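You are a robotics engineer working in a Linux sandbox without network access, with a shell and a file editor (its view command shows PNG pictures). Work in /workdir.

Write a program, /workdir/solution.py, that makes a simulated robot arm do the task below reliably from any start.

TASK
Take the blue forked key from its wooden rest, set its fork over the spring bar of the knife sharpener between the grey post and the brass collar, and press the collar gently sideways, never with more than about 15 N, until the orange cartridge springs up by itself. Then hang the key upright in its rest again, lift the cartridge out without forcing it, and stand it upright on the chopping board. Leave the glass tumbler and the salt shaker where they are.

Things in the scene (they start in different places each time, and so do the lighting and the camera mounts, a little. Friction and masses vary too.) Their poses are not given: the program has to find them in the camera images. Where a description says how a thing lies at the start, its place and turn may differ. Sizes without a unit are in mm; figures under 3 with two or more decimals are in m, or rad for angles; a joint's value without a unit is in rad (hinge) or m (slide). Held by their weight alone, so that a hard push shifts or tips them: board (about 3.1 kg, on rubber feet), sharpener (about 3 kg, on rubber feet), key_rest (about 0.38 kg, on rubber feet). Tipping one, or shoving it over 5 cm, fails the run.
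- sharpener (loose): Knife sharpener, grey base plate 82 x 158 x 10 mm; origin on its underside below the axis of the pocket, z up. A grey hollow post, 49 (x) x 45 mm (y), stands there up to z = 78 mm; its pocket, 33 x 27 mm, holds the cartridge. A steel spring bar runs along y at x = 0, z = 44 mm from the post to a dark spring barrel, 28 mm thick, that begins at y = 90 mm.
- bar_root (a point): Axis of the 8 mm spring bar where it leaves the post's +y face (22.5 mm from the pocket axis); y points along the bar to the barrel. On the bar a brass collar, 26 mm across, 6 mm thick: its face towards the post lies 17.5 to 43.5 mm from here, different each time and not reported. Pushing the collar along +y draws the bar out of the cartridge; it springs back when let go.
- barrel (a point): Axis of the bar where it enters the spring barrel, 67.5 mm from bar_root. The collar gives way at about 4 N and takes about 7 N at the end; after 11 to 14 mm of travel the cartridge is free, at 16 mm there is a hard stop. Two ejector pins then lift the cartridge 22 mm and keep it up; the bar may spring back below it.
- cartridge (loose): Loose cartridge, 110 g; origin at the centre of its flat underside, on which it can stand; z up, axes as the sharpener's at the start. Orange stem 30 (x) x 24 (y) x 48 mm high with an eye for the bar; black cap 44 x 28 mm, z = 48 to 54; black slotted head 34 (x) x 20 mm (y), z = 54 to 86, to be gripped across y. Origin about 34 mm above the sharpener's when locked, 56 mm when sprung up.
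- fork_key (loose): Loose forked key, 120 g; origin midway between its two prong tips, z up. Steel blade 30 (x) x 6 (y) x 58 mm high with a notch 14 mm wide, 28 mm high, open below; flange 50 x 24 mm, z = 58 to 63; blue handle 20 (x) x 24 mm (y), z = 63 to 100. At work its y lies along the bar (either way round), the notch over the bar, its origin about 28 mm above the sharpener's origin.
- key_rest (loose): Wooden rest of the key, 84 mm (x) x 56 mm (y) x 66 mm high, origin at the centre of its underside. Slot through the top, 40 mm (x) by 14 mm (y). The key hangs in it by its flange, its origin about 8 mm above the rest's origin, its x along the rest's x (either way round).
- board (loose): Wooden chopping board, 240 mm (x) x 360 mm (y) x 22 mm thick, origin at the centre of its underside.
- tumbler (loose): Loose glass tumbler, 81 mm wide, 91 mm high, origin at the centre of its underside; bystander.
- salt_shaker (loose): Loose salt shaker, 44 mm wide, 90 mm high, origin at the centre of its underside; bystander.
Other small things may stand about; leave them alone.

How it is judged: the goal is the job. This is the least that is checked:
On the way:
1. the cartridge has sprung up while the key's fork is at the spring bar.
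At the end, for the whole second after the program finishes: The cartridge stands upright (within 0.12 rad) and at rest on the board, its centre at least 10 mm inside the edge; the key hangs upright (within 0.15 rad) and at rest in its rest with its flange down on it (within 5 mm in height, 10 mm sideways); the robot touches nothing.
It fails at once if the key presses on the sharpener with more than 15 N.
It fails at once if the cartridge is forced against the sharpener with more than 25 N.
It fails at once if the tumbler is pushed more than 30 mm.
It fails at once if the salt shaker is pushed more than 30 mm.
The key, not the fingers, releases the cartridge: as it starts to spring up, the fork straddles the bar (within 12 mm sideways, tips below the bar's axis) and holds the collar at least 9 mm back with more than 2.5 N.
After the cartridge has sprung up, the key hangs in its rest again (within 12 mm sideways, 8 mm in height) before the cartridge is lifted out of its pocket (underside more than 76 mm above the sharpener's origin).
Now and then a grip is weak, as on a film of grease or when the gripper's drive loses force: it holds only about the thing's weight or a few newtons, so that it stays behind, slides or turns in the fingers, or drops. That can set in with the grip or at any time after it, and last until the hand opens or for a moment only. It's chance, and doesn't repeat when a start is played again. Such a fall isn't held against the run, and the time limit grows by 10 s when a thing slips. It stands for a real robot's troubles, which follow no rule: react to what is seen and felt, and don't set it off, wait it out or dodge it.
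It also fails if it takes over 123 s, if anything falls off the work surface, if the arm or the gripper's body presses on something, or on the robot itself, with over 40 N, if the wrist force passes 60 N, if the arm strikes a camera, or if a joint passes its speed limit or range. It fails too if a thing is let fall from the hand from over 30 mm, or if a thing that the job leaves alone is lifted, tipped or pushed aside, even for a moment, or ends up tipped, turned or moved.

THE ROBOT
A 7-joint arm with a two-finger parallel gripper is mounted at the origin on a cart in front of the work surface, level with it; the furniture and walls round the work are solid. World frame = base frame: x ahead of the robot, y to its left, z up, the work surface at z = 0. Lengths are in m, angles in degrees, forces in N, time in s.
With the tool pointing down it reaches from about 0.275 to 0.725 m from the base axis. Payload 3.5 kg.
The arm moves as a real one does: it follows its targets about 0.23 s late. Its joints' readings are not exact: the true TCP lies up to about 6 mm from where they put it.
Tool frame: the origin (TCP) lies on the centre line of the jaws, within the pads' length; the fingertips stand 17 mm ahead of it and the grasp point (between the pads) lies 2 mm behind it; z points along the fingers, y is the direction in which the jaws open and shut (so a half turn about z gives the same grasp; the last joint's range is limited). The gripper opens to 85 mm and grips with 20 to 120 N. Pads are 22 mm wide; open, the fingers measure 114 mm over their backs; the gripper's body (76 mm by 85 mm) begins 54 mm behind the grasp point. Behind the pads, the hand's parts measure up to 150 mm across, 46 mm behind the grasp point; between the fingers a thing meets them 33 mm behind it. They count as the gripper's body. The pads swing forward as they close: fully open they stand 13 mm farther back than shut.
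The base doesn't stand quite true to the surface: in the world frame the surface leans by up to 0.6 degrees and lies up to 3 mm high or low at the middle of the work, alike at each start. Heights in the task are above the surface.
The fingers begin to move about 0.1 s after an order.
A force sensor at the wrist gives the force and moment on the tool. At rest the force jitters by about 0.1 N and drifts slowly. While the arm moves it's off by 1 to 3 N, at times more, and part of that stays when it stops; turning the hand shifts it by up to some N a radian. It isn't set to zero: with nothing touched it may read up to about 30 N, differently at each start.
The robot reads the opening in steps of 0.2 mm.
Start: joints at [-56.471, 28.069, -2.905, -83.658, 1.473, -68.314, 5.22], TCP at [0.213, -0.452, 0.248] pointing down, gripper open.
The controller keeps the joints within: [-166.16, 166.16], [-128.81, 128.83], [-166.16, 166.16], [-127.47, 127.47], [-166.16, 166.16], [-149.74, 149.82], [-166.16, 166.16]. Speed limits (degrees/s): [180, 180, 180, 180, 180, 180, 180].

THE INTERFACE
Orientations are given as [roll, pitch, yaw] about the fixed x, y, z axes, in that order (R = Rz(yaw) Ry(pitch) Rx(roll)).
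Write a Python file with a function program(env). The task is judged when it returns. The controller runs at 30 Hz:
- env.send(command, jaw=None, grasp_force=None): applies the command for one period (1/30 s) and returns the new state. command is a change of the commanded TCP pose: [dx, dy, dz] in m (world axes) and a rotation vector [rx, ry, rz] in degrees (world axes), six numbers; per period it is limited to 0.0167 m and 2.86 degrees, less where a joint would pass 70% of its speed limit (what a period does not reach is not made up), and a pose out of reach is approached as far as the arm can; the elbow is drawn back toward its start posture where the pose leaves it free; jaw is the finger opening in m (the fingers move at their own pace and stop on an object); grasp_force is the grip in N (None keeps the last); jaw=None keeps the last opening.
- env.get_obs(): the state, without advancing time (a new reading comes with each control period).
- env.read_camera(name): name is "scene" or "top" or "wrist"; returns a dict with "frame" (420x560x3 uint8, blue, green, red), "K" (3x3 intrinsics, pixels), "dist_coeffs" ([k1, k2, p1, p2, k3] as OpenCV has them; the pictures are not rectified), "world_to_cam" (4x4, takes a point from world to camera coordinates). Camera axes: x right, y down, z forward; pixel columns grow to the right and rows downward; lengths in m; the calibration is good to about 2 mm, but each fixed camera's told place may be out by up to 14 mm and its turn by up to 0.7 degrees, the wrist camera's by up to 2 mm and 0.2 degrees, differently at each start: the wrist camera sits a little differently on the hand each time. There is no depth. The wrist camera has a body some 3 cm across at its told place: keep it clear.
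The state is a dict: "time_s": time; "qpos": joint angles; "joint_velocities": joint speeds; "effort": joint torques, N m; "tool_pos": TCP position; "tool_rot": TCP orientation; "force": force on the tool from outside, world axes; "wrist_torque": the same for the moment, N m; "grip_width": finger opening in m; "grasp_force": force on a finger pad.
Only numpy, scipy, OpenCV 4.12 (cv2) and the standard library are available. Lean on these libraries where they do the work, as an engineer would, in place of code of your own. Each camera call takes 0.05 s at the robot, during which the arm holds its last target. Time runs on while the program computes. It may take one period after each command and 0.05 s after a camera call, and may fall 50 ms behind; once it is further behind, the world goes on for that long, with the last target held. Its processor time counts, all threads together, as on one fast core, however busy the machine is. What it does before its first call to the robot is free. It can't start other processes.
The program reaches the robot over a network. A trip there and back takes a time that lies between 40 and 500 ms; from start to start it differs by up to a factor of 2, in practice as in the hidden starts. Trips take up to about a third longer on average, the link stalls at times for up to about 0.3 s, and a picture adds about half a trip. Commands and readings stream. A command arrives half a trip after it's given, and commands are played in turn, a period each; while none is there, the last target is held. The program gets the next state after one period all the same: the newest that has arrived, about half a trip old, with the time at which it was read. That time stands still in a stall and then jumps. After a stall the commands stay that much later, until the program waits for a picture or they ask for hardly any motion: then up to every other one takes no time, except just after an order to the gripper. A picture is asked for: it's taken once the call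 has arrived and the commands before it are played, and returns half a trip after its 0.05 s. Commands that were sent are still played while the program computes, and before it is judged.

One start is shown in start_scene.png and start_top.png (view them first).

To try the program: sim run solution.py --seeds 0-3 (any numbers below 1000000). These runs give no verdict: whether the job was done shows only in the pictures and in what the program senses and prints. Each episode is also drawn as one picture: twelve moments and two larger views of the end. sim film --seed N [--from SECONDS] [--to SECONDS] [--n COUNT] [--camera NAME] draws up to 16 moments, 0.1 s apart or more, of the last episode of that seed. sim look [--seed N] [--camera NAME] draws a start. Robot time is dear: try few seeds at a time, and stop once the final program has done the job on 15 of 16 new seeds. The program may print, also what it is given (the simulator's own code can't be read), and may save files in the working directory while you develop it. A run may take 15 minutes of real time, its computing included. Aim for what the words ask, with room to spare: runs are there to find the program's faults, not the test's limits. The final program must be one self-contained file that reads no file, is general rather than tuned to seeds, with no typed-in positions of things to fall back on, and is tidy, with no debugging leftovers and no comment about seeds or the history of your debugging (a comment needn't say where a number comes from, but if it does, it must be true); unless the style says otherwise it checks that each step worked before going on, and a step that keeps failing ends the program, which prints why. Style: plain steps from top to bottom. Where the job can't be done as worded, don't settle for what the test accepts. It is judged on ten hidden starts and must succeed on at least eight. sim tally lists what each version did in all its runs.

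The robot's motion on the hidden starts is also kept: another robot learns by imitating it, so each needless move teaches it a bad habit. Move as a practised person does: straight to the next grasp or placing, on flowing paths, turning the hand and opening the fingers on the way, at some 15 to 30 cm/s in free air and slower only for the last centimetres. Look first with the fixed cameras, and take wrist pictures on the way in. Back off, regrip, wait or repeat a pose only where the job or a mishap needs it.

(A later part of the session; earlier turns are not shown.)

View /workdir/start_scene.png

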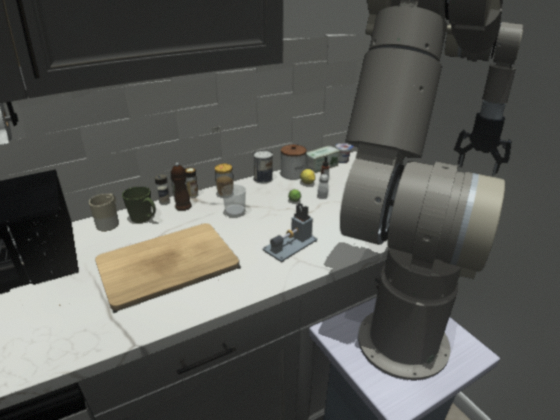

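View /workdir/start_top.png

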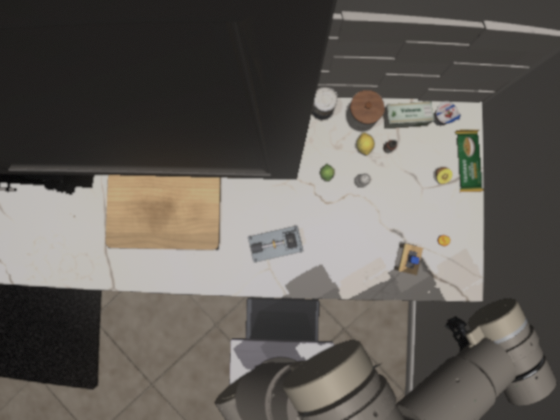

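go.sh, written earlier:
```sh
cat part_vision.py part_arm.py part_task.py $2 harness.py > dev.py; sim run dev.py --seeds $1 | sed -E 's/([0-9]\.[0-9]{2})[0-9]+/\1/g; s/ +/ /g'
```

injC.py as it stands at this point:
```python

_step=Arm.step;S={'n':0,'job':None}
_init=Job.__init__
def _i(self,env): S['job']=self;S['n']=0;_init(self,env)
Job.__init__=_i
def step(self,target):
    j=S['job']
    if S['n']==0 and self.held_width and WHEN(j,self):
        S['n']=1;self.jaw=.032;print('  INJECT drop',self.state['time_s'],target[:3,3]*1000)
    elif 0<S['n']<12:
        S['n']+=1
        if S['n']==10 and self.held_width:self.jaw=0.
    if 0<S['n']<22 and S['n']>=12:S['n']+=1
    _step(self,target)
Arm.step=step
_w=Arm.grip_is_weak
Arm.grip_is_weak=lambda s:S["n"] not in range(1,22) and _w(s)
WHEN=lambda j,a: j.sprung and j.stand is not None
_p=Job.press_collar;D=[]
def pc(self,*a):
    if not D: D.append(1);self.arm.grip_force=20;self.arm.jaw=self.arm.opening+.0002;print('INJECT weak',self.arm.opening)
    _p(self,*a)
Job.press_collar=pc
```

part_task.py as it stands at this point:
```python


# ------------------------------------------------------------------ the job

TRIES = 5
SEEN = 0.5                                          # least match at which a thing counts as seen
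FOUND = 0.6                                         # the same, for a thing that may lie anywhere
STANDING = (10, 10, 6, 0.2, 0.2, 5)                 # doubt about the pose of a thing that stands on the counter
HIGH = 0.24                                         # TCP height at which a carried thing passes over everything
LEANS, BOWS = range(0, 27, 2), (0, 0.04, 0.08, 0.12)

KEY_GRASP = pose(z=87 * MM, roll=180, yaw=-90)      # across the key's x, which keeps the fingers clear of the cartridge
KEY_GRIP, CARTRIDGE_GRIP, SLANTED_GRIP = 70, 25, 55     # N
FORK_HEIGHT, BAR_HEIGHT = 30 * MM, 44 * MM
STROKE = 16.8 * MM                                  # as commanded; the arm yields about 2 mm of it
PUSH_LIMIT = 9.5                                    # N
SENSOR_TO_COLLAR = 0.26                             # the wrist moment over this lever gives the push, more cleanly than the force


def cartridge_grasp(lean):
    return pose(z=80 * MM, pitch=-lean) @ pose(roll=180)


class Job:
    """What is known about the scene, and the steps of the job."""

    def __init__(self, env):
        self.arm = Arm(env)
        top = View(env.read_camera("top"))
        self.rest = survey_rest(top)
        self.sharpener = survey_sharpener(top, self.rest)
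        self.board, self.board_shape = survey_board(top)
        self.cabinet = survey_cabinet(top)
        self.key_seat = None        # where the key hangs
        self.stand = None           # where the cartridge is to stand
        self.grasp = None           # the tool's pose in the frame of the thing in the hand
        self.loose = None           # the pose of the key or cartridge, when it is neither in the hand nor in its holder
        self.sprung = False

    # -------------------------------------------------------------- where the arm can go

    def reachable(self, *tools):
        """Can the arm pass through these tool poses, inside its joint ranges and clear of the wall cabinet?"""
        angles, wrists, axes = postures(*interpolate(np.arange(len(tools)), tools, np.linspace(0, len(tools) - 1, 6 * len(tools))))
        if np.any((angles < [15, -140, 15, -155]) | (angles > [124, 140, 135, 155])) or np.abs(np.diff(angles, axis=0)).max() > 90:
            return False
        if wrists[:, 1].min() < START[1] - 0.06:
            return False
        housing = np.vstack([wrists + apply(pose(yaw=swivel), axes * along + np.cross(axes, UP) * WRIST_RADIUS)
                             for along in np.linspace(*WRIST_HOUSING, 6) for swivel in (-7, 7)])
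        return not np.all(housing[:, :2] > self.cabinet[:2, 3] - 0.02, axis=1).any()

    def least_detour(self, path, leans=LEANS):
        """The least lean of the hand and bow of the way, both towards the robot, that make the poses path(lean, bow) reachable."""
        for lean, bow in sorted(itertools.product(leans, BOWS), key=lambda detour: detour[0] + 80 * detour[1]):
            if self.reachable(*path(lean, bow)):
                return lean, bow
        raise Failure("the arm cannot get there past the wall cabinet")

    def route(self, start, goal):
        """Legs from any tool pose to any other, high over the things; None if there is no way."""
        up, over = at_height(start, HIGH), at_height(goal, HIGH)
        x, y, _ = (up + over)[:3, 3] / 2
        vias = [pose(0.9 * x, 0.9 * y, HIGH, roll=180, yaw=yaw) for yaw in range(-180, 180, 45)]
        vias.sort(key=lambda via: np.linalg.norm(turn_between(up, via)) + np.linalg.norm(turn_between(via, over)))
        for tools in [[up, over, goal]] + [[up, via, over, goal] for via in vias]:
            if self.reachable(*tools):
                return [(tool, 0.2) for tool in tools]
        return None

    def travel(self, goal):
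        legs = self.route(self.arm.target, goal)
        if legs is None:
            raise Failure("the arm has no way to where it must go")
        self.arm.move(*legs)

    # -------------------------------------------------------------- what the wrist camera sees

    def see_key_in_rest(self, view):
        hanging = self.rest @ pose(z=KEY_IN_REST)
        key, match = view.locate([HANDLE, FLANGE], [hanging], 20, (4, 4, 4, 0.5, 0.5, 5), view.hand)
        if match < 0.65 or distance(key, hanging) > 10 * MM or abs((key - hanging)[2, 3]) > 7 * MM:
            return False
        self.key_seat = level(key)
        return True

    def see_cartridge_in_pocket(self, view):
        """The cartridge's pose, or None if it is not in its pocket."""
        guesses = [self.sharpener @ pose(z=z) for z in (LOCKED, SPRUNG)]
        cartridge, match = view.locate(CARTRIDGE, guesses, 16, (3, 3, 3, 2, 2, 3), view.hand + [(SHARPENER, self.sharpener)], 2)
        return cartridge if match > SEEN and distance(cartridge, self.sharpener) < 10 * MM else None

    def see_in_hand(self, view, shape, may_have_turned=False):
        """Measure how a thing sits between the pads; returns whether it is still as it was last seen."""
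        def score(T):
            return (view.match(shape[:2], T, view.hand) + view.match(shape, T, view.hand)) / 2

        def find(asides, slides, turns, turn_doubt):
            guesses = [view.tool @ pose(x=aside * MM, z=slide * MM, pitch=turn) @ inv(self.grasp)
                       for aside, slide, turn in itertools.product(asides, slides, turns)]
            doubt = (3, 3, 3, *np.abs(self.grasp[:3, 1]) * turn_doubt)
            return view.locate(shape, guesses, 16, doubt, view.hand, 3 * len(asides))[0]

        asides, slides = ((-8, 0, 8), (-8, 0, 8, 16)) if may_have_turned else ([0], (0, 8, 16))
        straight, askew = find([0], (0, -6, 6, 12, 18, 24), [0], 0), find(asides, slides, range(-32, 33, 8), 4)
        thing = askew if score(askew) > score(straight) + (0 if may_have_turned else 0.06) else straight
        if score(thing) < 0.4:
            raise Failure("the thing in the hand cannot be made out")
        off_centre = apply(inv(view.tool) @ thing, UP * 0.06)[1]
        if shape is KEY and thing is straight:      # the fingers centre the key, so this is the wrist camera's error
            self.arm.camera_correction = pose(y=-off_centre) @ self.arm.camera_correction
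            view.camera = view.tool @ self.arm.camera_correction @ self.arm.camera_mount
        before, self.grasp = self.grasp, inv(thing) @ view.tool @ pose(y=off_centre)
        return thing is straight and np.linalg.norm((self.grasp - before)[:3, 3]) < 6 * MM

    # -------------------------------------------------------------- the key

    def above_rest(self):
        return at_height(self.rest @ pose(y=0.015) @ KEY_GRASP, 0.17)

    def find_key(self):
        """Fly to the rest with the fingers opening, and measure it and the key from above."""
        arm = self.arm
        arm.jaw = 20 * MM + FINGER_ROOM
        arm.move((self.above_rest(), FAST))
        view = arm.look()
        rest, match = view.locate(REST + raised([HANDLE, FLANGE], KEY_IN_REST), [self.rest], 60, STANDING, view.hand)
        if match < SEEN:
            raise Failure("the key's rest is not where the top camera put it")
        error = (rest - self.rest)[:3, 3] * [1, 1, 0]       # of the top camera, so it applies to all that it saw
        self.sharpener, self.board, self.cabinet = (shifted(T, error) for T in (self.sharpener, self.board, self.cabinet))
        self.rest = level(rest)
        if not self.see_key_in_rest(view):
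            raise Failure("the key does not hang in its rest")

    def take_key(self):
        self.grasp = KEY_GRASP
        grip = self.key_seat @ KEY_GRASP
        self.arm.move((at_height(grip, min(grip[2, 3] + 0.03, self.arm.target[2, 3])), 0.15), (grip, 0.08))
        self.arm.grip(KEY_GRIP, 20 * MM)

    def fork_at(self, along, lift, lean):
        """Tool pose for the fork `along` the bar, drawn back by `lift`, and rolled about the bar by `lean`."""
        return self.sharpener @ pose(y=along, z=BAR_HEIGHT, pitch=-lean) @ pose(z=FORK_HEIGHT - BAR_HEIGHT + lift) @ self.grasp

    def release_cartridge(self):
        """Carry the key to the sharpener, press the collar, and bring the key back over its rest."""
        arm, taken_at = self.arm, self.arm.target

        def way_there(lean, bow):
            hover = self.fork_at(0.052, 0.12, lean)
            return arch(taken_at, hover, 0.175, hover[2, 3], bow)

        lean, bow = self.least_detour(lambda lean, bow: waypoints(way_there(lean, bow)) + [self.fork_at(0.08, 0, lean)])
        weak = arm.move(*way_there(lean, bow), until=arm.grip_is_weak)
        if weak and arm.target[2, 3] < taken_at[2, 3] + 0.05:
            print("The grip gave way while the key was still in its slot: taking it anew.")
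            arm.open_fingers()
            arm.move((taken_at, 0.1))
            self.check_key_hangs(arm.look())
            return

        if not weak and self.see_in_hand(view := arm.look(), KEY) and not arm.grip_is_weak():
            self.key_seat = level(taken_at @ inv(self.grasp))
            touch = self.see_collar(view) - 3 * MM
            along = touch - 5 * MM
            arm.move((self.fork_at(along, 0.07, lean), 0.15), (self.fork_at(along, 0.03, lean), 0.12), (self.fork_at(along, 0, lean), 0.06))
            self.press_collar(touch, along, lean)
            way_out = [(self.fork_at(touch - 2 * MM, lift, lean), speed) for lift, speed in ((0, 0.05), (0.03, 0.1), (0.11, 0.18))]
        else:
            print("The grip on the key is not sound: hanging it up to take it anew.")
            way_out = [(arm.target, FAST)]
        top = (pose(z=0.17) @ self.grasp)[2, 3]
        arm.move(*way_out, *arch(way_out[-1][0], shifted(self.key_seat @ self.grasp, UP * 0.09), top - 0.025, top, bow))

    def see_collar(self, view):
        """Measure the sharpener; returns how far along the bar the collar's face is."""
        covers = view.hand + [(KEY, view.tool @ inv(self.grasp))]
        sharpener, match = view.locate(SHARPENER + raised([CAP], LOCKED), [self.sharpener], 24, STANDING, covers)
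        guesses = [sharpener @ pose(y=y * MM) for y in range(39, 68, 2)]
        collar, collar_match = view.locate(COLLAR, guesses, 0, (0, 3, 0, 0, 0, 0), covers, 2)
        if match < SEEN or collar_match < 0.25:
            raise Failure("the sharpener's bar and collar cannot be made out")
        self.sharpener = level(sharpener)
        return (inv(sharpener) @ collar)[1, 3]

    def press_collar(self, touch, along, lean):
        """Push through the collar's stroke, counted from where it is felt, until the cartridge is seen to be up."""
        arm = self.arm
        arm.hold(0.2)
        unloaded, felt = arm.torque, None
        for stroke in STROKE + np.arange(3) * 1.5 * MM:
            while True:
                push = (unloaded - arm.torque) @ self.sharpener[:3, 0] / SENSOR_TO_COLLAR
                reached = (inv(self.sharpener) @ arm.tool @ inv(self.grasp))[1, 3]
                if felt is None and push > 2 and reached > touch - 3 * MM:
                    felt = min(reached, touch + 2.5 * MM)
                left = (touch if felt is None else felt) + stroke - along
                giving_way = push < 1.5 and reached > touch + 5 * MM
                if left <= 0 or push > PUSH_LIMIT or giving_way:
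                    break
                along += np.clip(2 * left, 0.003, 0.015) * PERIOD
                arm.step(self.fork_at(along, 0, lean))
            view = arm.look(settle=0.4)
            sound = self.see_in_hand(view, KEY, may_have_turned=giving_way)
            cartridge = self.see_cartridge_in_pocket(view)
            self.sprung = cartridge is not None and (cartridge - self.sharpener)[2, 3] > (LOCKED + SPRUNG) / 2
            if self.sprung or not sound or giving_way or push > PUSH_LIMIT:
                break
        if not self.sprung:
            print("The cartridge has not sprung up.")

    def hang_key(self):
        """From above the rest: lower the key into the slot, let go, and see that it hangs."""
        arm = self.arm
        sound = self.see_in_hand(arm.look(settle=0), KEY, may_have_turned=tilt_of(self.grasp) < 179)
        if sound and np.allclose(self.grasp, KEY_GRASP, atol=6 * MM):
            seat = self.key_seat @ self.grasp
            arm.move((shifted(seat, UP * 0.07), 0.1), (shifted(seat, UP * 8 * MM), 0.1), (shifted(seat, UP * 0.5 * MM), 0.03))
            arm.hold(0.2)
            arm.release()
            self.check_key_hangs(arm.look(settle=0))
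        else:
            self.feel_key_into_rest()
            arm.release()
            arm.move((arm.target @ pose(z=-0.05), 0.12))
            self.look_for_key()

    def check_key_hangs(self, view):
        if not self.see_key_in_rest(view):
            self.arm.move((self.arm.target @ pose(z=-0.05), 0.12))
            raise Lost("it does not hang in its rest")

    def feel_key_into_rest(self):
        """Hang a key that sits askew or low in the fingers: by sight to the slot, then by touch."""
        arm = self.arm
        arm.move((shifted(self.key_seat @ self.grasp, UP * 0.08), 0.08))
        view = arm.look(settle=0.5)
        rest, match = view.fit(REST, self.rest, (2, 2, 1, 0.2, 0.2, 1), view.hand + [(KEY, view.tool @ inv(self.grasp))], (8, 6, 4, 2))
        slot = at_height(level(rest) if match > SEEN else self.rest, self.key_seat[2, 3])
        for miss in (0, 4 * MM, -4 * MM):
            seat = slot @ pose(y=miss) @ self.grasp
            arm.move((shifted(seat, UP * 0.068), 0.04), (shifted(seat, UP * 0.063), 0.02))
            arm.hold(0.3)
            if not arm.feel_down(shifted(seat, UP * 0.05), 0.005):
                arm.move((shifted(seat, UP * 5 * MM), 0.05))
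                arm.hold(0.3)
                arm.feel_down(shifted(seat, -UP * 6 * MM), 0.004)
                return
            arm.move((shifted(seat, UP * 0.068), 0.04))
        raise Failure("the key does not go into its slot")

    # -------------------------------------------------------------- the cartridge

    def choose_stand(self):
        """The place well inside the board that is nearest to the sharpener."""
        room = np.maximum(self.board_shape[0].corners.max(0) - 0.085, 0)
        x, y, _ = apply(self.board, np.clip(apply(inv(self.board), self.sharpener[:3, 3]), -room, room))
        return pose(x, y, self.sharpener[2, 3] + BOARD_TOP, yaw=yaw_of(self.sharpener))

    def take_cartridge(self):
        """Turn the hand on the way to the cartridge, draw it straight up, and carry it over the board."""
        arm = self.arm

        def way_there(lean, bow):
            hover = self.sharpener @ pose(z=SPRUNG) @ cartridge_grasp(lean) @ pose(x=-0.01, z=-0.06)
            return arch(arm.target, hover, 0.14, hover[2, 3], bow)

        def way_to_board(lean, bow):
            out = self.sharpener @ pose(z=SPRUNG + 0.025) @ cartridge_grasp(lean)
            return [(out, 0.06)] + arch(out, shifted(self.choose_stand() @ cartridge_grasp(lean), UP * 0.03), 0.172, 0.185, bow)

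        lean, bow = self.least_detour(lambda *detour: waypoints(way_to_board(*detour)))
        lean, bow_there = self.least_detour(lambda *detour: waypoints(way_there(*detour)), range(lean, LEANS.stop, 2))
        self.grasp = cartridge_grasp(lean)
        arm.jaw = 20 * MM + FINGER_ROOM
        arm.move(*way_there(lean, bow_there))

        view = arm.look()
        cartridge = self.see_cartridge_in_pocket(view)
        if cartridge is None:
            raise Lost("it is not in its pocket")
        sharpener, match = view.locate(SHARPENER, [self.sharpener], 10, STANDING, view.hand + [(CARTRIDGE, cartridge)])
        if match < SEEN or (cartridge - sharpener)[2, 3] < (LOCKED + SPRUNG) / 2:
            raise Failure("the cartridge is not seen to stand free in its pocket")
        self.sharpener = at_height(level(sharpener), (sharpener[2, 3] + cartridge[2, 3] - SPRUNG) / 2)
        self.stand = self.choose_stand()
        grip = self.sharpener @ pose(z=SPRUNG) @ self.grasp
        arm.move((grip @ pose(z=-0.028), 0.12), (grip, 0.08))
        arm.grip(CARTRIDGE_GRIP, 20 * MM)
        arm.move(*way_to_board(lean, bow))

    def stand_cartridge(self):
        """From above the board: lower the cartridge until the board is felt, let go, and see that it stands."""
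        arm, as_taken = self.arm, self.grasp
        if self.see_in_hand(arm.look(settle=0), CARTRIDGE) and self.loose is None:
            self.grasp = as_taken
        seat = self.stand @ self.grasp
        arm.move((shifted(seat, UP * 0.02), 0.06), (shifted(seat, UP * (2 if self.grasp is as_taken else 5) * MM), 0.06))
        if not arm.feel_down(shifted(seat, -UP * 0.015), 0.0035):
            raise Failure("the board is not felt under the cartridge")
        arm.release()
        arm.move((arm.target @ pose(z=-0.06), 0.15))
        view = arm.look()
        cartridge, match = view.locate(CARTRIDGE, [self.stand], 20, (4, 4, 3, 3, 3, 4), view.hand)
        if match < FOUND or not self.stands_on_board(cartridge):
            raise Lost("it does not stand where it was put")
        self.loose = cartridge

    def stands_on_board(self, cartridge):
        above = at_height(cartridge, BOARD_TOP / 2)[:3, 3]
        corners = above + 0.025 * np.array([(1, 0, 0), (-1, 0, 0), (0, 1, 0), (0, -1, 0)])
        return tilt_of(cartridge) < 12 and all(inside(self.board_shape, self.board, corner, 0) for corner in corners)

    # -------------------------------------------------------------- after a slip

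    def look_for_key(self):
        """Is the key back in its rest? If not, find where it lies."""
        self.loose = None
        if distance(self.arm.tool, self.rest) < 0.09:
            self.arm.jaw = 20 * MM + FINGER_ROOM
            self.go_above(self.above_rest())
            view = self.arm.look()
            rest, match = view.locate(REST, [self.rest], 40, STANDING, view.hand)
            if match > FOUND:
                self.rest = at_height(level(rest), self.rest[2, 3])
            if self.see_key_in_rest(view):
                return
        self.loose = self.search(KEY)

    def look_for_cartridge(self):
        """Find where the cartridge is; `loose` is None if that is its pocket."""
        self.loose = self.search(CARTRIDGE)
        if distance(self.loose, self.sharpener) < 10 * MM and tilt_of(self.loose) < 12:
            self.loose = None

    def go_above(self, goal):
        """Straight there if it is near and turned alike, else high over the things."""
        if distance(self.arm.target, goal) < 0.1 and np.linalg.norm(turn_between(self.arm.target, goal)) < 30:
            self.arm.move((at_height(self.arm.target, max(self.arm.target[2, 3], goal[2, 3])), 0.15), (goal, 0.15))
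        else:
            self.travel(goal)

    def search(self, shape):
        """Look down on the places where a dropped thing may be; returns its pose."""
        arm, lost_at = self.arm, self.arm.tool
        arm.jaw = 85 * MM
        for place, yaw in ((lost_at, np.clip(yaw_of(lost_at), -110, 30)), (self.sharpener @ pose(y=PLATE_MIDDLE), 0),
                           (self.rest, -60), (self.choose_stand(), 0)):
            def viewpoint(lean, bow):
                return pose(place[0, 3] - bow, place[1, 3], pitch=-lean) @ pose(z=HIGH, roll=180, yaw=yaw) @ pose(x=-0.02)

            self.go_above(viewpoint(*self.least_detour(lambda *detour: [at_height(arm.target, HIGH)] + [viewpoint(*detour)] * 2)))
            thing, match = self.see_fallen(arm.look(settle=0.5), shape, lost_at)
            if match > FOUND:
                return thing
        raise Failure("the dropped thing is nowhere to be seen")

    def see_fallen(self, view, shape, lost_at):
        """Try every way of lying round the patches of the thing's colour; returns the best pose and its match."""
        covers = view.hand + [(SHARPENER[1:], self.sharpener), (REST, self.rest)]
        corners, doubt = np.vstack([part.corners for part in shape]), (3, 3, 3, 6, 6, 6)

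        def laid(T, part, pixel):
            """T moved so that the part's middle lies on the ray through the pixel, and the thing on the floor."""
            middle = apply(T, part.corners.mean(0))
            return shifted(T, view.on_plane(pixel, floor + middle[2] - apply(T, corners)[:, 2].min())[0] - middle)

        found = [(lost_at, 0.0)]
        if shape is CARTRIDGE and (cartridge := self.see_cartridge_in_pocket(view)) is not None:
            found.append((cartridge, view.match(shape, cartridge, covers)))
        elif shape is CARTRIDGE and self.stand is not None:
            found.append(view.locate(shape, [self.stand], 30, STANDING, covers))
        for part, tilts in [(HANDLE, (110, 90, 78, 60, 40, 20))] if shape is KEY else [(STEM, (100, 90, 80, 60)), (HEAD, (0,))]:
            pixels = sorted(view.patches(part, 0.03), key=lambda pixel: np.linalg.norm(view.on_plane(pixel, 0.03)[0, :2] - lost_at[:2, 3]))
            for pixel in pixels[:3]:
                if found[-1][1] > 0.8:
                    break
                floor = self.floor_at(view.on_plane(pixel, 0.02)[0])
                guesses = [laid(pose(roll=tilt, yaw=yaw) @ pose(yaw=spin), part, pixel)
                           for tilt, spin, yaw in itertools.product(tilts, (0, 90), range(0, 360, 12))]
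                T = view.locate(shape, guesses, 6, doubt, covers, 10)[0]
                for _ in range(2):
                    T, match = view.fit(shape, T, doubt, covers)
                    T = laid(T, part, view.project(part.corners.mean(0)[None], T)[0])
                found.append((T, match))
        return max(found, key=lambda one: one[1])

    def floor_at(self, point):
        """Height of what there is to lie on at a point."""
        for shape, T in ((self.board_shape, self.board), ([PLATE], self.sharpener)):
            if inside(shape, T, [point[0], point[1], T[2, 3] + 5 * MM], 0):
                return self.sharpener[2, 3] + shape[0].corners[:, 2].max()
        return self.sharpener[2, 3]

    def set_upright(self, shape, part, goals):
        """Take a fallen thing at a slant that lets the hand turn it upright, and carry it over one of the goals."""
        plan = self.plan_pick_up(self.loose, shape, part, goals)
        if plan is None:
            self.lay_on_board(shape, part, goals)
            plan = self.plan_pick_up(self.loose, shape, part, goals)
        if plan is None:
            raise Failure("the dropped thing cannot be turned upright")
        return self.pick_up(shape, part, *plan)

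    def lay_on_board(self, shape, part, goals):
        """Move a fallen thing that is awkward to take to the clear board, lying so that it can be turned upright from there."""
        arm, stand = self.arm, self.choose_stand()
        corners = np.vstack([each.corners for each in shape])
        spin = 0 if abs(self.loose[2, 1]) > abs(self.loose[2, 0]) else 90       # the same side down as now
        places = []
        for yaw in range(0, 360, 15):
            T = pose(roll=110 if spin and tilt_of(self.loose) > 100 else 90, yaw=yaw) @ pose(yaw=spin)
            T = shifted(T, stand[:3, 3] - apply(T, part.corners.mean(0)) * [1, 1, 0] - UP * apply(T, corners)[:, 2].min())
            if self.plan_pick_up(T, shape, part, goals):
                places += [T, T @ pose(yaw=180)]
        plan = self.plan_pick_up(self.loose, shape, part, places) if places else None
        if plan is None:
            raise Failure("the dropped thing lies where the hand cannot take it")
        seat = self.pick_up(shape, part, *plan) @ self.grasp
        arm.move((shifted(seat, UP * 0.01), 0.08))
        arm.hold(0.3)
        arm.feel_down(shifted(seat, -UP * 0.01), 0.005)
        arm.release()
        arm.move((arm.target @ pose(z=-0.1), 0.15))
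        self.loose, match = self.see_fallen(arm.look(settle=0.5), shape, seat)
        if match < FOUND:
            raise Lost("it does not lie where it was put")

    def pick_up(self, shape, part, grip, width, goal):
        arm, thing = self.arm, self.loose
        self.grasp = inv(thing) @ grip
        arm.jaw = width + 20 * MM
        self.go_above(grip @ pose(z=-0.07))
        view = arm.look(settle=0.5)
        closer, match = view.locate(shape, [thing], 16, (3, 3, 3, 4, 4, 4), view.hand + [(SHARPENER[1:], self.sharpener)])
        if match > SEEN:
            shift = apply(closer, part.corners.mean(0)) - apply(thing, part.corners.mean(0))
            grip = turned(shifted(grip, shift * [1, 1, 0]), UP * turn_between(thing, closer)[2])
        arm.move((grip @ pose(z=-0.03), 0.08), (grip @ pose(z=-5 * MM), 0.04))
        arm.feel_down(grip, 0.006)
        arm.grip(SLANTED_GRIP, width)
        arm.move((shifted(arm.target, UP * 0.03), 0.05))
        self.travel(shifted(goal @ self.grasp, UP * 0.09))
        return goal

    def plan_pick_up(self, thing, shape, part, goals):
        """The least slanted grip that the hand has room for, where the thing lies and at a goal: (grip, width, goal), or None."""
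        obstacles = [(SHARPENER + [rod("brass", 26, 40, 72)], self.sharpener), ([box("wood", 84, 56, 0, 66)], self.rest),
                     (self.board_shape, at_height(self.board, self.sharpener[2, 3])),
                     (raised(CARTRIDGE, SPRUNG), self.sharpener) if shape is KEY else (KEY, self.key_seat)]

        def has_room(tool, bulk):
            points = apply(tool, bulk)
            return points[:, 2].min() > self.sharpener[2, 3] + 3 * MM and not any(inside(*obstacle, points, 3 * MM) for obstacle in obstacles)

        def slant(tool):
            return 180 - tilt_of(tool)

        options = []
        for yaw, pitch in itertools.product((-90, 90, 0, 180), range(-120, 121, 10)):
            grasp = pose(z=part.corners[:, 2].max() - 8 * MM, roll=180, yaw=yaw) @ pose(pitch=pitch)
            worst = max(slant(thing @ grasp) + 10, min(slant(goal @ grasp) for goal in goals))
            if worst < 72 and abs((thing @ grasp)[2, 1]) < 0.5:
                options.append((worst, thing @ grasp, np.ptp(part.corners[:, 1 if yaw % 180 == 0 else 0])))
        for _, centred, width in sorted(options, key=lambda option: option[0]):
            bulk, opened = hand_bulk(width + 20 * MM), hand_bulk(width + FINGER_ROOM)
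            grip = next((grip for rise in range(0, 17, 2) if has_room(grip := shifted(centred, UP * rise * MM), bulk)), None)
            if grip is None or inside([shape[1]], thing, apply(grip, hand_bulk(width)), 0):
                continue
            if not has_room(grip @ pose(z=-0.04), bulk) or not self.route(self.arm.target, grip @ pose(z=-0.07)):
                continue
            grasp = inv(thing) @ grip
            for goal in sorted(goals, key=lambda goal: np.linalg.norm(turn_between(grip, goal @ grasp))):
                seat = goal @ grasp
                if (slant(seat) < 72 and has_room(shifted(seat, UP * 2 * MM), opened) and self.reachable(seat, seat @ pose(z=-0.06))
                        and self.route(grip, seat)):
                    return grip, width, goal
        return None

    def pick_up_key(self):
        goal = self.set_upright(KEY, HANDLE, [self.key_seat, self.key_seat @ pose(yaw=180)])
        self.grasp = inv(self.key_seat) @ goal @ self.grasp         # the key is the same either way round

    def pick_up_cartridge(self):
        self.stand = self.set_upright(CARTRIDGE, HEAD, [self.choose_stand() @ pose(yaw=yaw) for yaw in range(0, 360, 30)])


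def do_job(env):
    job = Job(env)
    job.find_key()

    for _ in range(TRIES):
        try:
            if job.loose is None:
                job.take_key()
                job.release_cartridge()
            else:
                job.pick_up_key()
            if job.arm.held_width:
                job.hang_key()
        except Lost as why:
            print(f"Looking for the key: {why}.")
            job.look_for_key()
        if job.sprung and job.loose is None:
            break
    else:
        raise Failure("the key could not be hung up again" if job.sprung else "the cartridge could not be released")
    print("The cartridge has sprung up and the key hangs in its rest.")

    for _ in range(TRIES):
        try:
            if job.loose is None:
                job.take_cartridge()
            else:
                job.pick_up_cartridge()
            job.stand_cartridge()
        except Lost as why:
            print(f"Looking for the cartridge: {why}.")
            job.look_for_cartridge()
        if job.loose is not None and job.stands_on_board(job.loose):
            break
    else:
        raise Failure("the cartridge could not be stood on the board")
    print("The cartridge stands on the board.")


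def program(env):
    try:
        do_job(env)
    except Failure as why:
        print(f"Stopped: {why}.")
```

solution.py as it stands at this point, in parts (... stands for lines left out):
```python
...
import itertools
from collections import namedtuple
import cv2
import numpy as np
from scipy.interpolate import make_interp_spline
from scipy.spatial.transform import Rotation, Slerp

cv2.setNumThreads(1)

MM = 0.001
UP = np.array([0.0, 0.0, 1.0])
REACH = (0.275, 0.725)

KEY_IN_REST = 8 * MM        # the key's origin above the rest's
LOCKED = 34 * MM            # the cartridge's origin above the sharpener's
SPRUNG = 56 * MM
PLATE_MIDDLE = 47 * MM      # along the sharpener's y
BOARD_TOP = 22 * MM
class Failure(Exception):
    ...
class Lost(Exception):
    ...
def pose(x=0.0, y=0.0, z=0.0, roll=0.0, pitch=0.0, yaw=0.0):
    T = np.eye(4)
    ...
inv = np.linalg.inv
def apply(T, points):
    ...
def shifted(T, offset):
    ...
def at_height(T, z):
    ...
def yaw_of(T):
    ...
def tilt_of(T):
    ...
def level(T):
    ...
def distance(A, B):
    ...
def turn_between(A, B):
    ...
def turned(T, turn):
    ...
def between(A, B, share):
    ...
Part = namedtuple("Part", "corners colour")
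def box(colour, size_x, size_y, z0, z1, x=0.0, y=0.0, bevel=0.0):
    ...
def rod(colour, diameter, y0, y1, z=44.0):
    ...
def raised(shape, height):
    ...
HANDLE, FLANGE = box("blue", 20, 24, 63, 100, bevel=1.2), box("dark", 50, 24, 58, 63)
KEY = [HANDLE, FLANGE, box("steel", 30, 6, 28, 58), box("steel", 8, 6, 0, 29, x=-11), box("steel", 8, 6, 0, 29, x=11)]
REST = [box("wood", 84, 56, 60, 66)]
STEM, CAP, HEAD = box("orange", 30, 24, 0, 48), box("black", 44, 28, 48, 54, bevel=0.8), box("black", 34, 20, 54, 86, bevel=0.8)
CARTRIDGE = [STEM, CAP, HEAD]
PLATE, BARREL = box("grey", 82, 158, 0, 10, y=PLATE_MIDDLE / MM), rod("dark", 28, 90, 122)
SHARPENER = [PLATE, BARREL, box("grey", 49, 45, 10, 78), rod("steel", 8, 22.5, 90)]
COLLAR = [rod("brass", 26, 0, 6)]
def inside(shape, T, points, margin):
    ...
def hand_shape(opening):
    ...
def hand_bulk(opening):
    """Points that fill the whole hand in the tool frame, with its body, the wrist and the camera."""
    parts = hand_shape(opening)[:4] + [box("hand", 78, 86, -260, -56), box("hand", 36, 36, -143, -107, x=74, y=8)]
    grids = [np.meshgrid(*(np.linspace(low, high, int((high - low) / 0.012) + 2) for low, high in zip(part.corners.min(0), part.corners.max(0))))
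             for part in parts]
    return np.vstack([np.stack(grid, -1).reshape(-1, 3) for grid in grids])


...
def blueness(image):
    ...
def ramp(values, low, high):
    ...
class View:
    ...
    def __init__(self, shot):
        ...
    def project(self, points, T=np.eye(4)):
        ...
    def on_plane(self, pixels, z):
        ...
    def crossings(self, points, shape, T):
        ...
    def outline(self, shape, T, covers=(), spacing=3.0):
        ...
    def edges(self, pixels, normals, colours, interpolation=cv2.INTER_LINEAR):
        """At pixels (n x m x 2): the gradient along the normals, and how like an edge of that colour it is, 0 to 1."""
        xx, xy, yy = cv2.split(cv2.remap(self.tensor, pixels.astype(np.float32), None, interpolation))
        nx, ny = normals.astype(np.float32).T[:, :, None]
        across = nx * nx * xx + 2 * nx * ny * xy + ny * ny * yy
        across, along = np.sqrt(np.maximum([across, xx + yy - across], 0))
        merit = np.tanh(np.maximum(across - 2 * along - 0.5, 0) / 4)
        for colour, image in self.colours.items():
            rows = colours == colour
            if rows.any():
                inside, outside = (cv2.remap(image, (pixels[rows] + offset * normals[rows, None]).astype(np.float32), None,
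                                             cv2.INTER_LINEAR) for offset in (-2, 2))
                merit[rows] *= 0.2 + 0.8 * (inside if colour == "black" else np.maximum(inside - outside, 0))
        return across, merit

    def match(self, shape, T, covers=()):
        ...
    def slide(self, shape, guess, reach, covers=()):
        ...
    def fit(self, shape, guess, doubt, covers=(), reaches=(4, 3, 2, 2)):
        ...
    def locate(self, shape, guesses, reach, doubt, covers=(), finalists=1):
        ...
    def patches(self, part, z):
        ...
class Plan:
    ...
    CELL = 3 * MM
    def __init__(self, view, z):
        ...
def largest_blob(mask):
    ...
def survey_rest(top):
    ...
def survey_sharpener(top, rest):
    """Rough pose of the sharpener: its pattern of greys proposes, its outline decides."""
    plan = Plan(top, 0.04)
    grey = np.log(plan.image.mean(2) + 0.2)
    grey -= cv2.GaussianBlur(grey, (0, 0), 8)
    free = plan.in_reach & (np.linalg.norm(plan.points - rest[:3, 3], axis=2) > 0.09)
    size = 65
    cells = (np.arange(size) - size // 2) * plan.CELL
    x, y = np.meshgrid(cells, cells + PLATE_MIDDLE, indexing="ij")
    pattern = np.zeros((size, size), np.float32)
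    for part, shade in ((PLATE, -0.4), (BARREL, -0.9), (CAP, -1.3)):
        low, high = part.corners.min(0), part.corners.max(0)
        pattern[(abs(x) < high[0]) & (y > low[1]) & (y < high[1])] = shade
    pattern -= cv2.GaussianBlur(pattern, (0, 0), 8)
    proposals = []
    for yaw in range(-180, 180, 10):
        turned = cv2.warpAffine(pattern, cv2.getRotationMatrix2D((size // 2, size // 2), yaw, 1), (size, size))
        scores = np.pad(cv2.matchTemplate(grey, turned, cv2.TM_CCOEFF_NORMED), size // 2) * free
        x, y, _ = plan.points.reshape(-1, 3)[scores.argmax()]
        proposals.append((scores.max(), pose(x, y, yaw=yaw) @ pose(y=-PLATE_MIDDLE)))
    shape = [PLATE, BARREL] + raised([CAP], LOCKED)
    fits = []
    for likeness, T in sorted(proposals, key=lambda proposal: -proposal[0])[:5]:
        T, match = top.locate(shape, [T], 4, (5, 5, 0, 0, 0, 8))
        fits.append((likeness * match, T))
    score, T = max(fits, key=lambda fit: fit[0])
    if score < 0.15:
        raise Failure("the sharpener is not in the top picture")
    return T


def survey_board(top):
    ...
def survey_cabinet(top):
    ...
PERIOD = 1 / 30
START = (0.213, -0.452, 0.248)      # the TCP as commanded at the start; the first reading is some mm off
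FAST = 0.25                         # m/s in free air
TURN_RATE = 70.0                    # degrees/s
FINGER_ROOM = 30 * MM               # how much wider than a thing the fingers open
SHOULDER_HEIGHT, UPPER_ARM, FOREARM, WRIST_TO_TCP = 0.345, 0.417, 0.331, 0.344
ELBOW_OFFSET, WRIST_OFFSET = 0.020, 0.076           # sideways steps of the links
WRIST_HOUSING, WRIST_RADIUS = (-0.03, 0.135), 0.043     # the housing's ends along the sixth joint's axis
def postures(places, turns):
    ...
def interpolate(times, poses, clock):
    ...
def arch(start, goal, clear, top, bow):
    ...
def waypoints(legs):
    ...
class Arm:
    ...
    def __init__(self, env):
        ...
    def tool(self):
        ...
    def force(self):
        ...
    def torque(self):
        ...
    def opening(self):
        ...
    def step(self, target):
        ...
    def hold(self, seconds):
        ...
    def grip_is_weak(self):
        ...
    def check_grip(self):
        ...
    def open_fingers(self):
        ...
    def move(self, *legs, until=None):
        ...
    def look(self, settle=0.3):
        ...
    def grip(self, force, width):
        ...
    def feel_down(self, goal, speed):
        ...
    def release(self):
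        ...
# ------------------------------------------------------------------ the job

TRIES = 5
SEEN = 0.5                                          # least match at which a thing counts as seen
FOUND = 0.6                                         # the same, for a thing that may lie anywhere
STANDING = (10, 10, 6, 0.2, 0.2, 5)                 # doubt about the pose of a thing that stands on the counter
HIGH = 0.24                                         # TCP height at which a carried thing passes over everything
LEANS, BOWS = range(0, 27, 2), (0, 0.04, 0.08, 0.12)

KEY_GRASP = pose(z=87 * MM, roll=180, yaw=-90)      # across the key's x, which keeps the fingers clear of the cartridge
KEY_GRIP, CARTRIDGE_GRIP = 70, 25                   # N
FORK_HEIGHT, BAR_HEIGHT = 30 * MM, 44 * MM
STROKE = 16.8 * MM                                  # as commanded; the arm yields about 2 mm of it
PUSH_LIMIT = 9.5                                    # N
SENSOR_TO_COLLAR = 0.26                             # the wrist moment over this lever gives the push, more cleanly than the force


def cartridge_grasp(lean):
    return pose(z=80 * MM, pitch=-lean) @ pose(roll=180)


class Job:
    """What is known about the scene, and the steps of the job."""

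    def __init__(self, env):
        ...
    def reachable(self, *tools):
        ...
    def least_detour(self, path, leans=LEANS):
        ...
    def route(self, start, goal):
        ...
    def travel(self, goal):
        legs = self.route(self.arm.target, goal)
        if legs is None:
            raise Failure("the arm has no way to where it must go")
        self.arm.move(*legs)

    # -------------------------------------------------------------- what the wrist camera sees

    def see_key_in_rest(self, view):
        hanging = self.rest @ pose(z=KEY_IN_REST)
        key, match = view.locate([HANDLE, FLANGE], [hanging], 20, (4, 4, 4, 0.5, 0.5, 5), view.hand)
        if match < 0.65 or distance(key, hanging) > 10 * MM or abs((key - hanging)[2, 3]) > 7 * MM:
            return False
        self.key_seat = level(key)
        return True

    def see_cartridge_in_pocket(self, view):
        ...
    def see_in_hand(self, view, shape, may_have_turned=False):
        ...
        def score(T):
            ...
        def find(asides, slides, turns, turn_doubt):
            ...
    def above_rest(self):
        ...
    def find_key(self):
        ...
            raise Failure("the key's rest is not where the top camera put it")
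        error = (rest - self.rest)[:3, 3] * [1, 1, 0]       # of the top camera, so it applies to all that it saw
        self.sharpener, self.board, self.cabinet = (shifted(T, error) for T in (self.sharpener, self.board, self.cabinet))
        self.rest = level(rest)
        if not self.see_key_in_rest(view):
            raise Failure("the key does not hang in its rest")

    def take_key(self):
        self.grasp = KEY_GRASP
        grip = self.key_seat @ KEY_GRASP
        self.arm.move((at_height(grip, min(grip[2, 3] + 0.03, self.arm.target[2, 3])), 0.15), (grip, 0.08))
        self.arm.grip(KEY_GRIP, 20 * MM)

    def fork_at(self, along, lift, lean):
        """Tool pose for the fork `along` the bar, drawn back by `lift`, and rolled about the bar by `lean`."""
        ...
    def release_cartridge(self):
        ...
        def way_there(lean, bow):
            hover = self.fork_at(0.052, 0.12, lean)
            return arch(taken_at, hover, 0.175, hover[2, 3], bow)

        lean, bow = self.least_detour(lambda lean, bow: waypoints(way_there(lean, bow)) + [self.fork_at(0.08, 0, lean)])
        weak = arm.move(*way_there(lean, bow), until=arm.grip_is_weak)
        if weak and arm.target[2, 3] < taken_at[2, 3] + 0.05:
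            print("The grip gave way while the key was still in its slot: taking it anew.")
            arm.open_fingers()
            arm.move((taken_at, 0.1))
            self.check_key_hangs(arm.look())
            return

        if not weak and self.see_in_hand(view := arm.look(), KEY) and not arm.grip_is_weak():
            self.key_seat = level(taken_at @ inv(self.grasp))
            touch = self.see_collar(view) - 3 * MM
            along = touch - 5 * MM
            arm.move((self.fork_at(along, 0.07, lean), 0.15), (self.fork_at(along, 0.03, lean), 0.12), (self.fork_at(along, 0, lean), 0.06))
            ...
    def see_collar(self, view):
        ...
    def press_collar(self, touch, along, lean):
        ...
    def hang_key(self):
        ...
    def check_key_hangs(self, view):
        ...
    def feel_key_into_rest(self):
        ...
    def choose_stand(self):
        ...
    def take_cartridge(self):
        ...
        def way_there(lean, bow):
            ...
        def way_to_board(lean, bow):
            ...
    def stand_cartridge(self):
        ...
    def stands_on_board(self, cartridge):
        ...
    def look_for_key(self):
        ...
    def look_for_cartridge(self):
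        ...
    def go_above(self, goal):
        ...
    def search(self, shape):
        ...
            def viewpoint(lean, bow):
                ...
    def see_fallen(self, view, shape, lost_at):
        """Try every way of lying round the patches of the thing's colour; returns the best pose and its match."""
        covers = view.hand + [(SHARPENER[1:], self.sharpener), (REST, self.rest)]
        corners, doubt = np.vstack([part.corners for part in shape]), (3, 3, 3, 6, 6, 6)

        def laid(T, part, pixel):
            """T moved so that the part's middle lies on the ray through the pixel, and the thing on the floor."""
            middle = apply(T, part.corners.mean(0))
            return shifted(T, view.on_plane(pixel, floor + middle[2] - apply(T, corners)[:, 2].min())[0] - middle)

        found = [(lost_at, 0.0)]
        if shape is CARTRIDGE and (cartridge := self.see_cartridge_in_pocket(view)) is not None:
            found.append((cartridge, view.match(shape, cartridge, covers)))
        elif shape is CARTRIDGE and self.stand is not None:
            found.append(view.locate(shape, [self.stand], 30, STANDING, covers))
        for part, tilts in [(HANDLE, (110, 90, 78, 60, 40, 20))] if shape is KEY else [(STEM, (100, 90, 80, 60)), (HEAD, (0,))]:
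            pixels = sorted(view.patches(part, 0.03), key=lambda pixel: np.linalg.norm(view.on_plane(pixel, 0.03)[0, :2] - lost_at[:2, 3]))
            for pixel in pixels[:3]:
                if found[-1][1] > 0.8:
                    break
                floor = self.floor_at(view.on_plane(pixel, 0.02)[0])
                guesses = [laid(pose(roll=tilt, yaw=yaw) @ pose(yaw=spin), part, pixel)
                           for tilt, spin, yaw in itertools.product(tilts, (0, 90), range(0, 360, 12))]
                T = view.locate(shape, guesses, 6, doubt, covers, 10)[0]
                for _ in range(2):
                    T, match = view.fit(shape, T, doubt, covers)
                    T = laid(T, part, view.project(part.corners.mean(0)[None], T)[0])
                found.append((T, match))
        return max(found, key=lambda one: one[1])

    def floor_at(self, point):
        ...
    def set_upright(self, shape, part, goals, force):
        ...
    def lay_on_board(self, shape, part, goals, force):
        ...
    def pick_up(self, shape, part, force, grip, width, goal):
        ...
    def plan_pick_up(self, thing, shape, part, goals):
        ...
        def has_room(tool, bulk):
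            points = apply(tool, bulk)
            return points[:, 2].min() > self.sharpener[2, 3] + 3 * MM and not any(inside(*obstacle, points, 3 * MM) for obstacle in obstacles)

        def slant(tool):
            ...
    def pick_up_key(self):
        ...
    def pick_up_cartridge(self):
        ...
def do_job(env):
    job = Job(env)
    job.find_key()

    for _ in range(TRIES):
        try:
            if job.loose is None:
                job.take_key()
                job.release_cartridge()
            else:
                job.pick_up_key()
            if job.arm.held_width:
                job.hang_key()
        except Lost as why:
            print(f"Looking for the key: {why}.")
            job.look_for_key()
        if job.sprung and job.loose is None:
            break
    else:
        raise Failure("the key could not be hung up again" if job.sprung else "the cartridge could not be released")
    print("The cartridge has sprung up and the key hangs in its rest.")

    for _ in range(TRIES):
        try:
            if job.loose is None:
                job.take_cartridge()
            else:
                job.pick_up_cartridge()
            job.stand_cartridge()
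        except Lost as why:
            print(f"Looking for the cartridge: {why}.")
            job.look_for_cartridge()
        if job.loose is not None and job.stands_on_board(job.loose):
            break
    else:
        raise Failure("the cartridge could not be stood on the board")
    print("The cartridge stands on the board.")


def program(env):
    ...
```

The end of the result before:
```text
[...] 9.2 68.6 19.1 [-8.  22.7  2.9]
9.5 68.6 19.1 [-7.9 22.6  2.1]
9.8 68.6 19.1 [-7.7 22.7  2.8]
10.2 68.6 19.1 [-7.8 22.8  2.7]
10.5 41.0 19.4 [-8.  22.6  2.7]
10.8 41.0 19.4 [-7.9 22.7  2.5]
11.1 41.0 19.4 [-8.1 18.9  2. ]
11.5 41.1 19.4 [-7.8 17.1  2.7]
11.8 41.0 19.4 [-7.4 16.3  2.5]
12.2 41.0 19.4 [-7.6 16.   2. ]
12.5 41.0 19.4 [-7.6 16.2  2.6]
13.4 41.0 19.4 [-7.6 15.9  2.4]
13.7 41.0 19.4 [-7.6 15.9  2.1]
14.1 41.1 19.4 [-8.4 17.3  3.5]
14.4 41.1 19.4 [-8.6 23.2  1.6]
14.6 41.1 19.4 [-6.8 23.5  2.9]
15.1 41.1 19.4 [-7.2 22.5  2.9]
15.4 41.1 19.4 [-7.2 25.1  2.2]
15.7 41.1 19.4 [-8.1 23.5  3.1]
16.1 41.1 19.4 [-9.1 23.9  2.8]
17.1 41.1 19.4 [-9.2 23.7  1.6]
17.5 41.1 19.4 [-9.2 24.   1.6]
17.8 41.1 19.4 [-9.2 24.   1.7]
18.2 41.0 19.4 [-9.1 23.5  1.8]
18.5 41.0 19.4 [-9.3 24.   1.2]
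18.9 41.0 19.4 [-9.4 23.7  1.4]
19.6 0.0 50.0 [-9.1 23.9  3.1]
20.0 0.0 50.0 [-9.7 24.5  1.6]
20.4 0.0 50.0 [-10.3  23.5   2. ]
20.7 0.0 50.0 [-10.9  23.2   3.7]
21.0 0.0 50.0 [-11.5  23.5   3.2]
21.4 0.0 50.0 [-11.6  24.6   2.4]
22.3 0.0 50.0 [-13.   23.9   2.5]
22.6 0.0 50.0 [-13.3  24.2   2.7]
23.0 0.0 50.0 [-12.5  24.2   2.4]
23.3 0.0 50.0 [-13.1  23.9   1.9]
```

```bash
cd /workdir && sed -i 's/self.arm.jaw=self.arm.opening+.0002/self.arm.jaw=self.arm.opening+.0007/; s/S\[.n.\]<12/S["n"]<24/; s/S\[.n.\]==10/S["n"]==22/; s/S\[.n.\]<22 and S\[.n.\]>=12/S["n"]<34 and S["n"]>=24/; s/range(1,22)/range(1,34)/' injC.py && sh go.sh 1 injC.py; python3 -c "
import pickle,numpy as np
l,p=pickle.load(open('data/run25.pkl','rb'))
for c,o,j in l[260:560:12]:print(round(o['time_s'],1),round(o['grasp_force'],1),round(o['grip_width']*1e3,1),np.round(o['force'],1))"
```

```text
seed 1: ran (65.26 s, 2.0 s of it while the program computed)
 peaks (forces smoothed over 0.04 s; joint_speed as a share of its limit): {'wrist_N': 18.49, 'joint_speed': 0.51}
 printed:
 [3.0] see_key_in_rest (True, ([ 0.5, 0.5, 6.1, 0. , 0. , -0.1]), 0.85)
 [5.1] least_detour (12, 0)
 [8.0] see_in_hand (True, ([-0. , 1.5, -1.1, 0. , 0. , -0. ]), [0.76, 0.76])
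 [8.0] see_collar (43.1, ([ 593.5, -196.9, 1. , 0. , 0. , 22.7]), [0.68, 0.58])
 INJECT weak 0.01
 [13.3] see_in_hand (False, ([ -0. , -22.8, 1.7, -14.9, 0. , 0. ]), [0.67, 0.8])
 [13.3] see_cartridge_in_pocket (([-1.1, -1.3, 34.8, -2.2, 0.1, 0.2]), 0.92)
 The cartridge has not sprung up.
 [16.9] see_in_hand (True, ([-0. , -0.6, 0.3, 0. , 0. , 0. ]), [0.85, 0.85])
 [28.6] see_key_in_rest (True, ([0.4, 0.8, 4.1, 0. , 0. , 0. ]), 0.87)
 [30.5] least_detour (12, 0)
 [33.4] see_in_hand (True, ([-0. , 0.7, 0.6, -0. , 0. , -0. ]), [0.78, 0.79])
 [33.4] see_collar (43.0, ([ 593.6, -196.8, 1.1, 0. , 0. , 22.7]), [0.72, 0.58])
 [38.5] see_in_hand (True, ([ 0. , -0.5, 0.7, -0. , 0. , -0. ]), [0.78, 0.79])
 [38.5] see_cartridge_in_pocket (([-1.3, -1.5, 56.8, -1. , 0.1, 0.3]), 0.88)
 [42.1] see_in_hand (True, ([ 0. , -0.1, 0.1, 0. , 0. , 0. ]), [0.83, 0.84])
 [44.6] see_key_in_rest (True, ([0.6, 0.6, 4.8, 0. , 0. , 0. ]), 0.89)
 The cartridge has sprung up and the key hangs in its rest.
 [44.6] least_detour (6, 0.12)
 [44.6] least_detour (6, 0)
 [47.5] see_cartridge_in_pocket (([-0.9, -1.9, 57.2, -0.6, -0.6, -0. ]), 0.94)
 INJECT drop 49.40 [ 593.3 -197.3 137.1]
 Looking for the cartridge: it slipped out of the fingers.
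 [50.7] least_detour (2, 0.04)
 [52.9] see_cartridge_in_pocket (([ 0.2, -2.2, 56.3, -0.7, -0.4, 0.2]), 0.88)
 [52.9] see_fallen (([ 594.3, -199.3, 57.4, -0.7, -0.4, 23. ]), 0.88)
 [52.9] least_detour (6, 0.12)
 [52.9] least_detour (6, 0)
 [54.4] see_cartridge_in_pocket (([ 0.1, -1.4, 56.8, -0.2, -0.8, -0.1]), 0.9)
 [59.2] see_in_hand (True, ([-1.5, -0. , 0.2, -0. , 0. , -0. ]), [0.69, 0.7])
 [63.7] stand_cartridge (([-0.7, -0.7, -1.7, -0.1, -0.4, 0.3]), 0.87)
 The cartridge stands on the board.
 saved run 25
seed 1 drawn, picture: /workdir/pics/film_28_1.png
1 run
10.9 11.7 19.9 [  3.1 -18.9  -9.1]
11.3 11.7 19.9 [  3.3 -19.8  -8.5]
11.7 11.6 19.9 [  3.2 -20.2  -9. ]
12.0 11.6 19.9 [  3.4 -20.2  -8.8]
12.5 11.6 19.9 [  3.  -20.1  -8.5]
13.5 11.7 19.9 [  3.2 -19.9  -8.2]
13.9 11.8 19.9 [  2.7 -19.1  -8. ]
14.3 11.6 19.9 [  2.4 -18.   -9.9]
14.7 11.6 19.9 [  2.5 -17.8 -10.4]
15.1 11.6 19.9 [  2.5 -17.2 -10. ]
15.5 11.6 19.9 [  1.9 -17.2  -9.6]
15.9 11.6 19.9 [  2.2 -17.7  -9.6]
17.2 11.6 19.9 [  1.2 -18.2 -10.2]
17.6 11.6 19.9 [  1.2 -18.3 -10. ]
18.0 11.6 19.9 [  1.3 -18.2 -10.3]
18.9 11.6 19.9 [  1.5 -18.5  -9.9]
19.2 11.6 19.9 [  1.9 -18.5  -9.7]
19.6 11.6 19.9 [  1.1 -18.6 -10. ]
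20.1 11.6 19.9 [  1.2 -18.4 -10.1]
20.4 11.6 19.9 [  1.5 -18.3 -10.3]
20.9 11.6 19.9 [  1.3 -18.7 -10. ]
21.2 11.6 19.9 [  1.4 -18.4 -10.1]
21.6 11.6 19.9 [  1.4 -18.2  -9.9]
22.1 11.6 19.9 [  1.7 -18.3 -10. ]
22.5 11.6 19.9 [  1.3 -18.4  -9.8]
```

```bash
cd /workdir && python3 - <<'E'
def edit(f,pairs):
    s=open(f).read()
    for a,b in pairs:
        assert s.count(a)==1,a
        s=s.replace(a,b)
    open(f,'w').write(s)
edit('part_vision.py',[
("        turned = cv2.warpAffine(","        template = cv2.warpAffine("),
("cv2.matchTemplate(grey, turned,","cv2.matchTemplate(grey, template,"),
("""                inside, outside = (cv2.remap(image, (pixels[rows] + offset * normals[rows, None]).astype(np.float32), None,
                                             cv2.INTER_LINEAR) for offset in (-2, 2))
                merit[rows] *= 0.2 + 0.8 * (inside if colour == "black" else np.maximum(inside - outside, 0))""",
"""                inner, outer = (cv2.remap(image, (pixels[rows] + offset * normals[rows, None]).astype(np.float32), None,
                                          cv2.INTER_LINEAR) for offset in (-2, 2))
                merit[rows] *= 0.2 + 0.8 * (inner if colour == "black" else np.maximum(inner - outer, 0))"""),
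("""    grids = [np.meshgrid(*(np.linspace(low, high, int((high - low) / 0.012) + 2) for low, high in zip(part.corners.min(0), part.corners.max(0))))
             for part in parts]""","""    bounds = [zip(part.corners.min(0), part.corners.max(0)) for part in parts]
    grids = [np.meshgrid(*(np.linspace(low, high, int((high - low) / 0.012) + 2) for low, high in spans)) for spans in bounds]"""),
("REACH = (0.275, 0.725)","REACH = (0.275, 0.725)      # of the arm, from its base axis"),
])
edit('part_task.py',[
("""KEY_GRIP, CARTRIDGE_GRIP, SLANTED_GRIP = 70, 25, 55     # N""","""KEY_GRIP, CARTRIDGE_GRIP = 70, 25                   # N
SLANTED_GRIP = 55                                   # N, for a thing picked up after a fall"""),
("""LEANS, BOWS = range(0, 27, 2), (0, 0.04, 0.08, 0.12)""","""LEANS = range(0, 27, 2)                             # of the hand towards the robot, to keep the wrist off the wall cabinet
BOWS = (0, 0.04, 0.08, 0.12)                        # of a path towards the robot, for the same reason"""),
("""            arm.move((self.fork_at(along, 0.07, lean), 0.15), (self.fork_at(along, 0.03, lean), 0.12), (self.fork_at(along, 0, lean), 0.06))""",
"""            arm.move(*[(self.fork_at(along, lift, lean), speed) for lift, speed in ((0.07, 0.15), (0.03, 0.12), (0, 0.06))])"""),
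("""            pixels = sorted(view.patches(part, 0.03), key=lambda pixel: np.linalg.norm(view.on_plane(pixel, 0.03)[0, :2] - lost_at[:2, 3]))
            for pixel in pixels[:3]:""","""            pixels = view.patches(part, 0.03)
            pixels.sort(key=lambda pixel: np.linalg.norm(view.on_plane(pixel, 0.03)[0, :2] - lost_at[:2, 3]))
            for pixel in pixels[:3]:"""),
("""            return points[:, 2].min() > self.sharpener[2, 3] + 3 * MM and not any(inside(*obstacle, points, 3 * MM) for obstacle in obstacles)""",
"""            above_counter = points[:, 2].min() > self.sharpener[2, 3] + 3 * MM
            return above_counter and not any(inside(*obstacle, points, 3 * MM) for obstacle in obstacles)"""),
("""def cartridge_grasp(lean):
""","""def cartridge_grasp(lean):
    \"\"\"Across the head's y, with the hand leaning about the pads' axis.\"\"\"
"""),
("""    def take_key(self):
""","""    def take_key(self):
        \"\"\"Come down on the handle and grip it.\"\"\"
"""),
("""    def pick_up(self, shape, part, grip, width, goal):
""","""    def pick_up(self, shape, part, grip, width, goal):
        \"\"\"Carry out a planned grip on a fallen thing, and bring it over the goal.\"\"\"
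"""),
("""    def see_key_in_rest(self, view):
""","""    def see_key_in_rest(self, view):
        \"\"\"Does the key hang in its rest? If so, note exactly where.\"\"\"
"""),
("""    job = Job(env)
    job.find_key()

    for _""","""    # Find the things with the top camera, then the key with the wrist camera on the way to it.
    job = Job(env)
    job.find_key()

    # Take the key, release the cartridge with it, and hang it up again.
    for _"""),
("""hangs in its rest.")

    for _""","""hangs in its rest.")

    # Lift the cartridge out and stand it on the board.
    for _"""),
])
E
cat part_vision.py part_arm.py part_task.py > solution.py; python3 -m pyflakes solution.py 2>&1 | head; awk 'length>138' solution.py; python3 - <<'E'
import ast,re
s=open('/workdir/solution.py').read();t=ast.parse(s)
names={n.name for n in ast.walk(t) if isinstance(n,(ast.FunctionDef,ast.ClassDef))}|{n.id for n in ast.walk(t) if isinstance(n,ast.Name) and isinstance(n.ctx,ast.Store)}|{n.attr for n in ast.walk(t) if isinstance(n,ast.Attribute) and isinstance(n.ctx,ast.Store)}
print([n for n in names if len(re.findall(r'\b'+n+r'\b',s))<2])
E
sim run solution.py --seeds 100-103
```

```text
['program']
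seed 100: ran (31.77 s, 0.87 s of it while the program computed)
  peaks (forces smoothed over 0.04 s; joint_speed as a share of its limit): {'wrist_N': 14.26, 'joint_speed': 0.29}
  printed:
    The cartridge has sprung up and the key hangs in its rest.
    The cartridge stands on the board.
seed 101: ran (34.55 s, 0.89 s of it while the program computed)
  peaks (forces smoothed over 0.04 s; joint_speed as a share of its limit): {'wrist_N': 22.89, 'joint_speed': 0.22}
  printed:
    The cartridge has sprung up and the key hangs in its rest.
    The cartridge stands on the board.
seed 102: ran (37.53 s, 0.91 s of it while the program computed)
  peaks (forces smoothed over 0.04 s; joint_speed as a share of its limit): {'wrist_N': 18.94, 'joint_speed': 0.28}
  printed:
    The cartridge has sprung up and the key hangs in its rest.
    The cartridge stands on the board.
seed 103: ran (32.61 s, 0.87 s of it while the program computed)
  peaks (forces smoothed over 0.04 s; joint_speed as a share of its limit): {'wrist_N': 16.65, 'joint_speed': 0.34}
  printed:
    The cartridge has sprung up and the key hangs in its rest.
    The cartridge stands on the board.
seed 100 drawn, picture: /workdir/pics/film_32_100.png
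seed 101 drawn, picture: /workdir/pics/film_32_101.png
seed 102 drawn, picture: /workdir/pics/film_32_102.png
seed 103 drawn, picture: /workdir/pics/film_32_103.png
4 run
```

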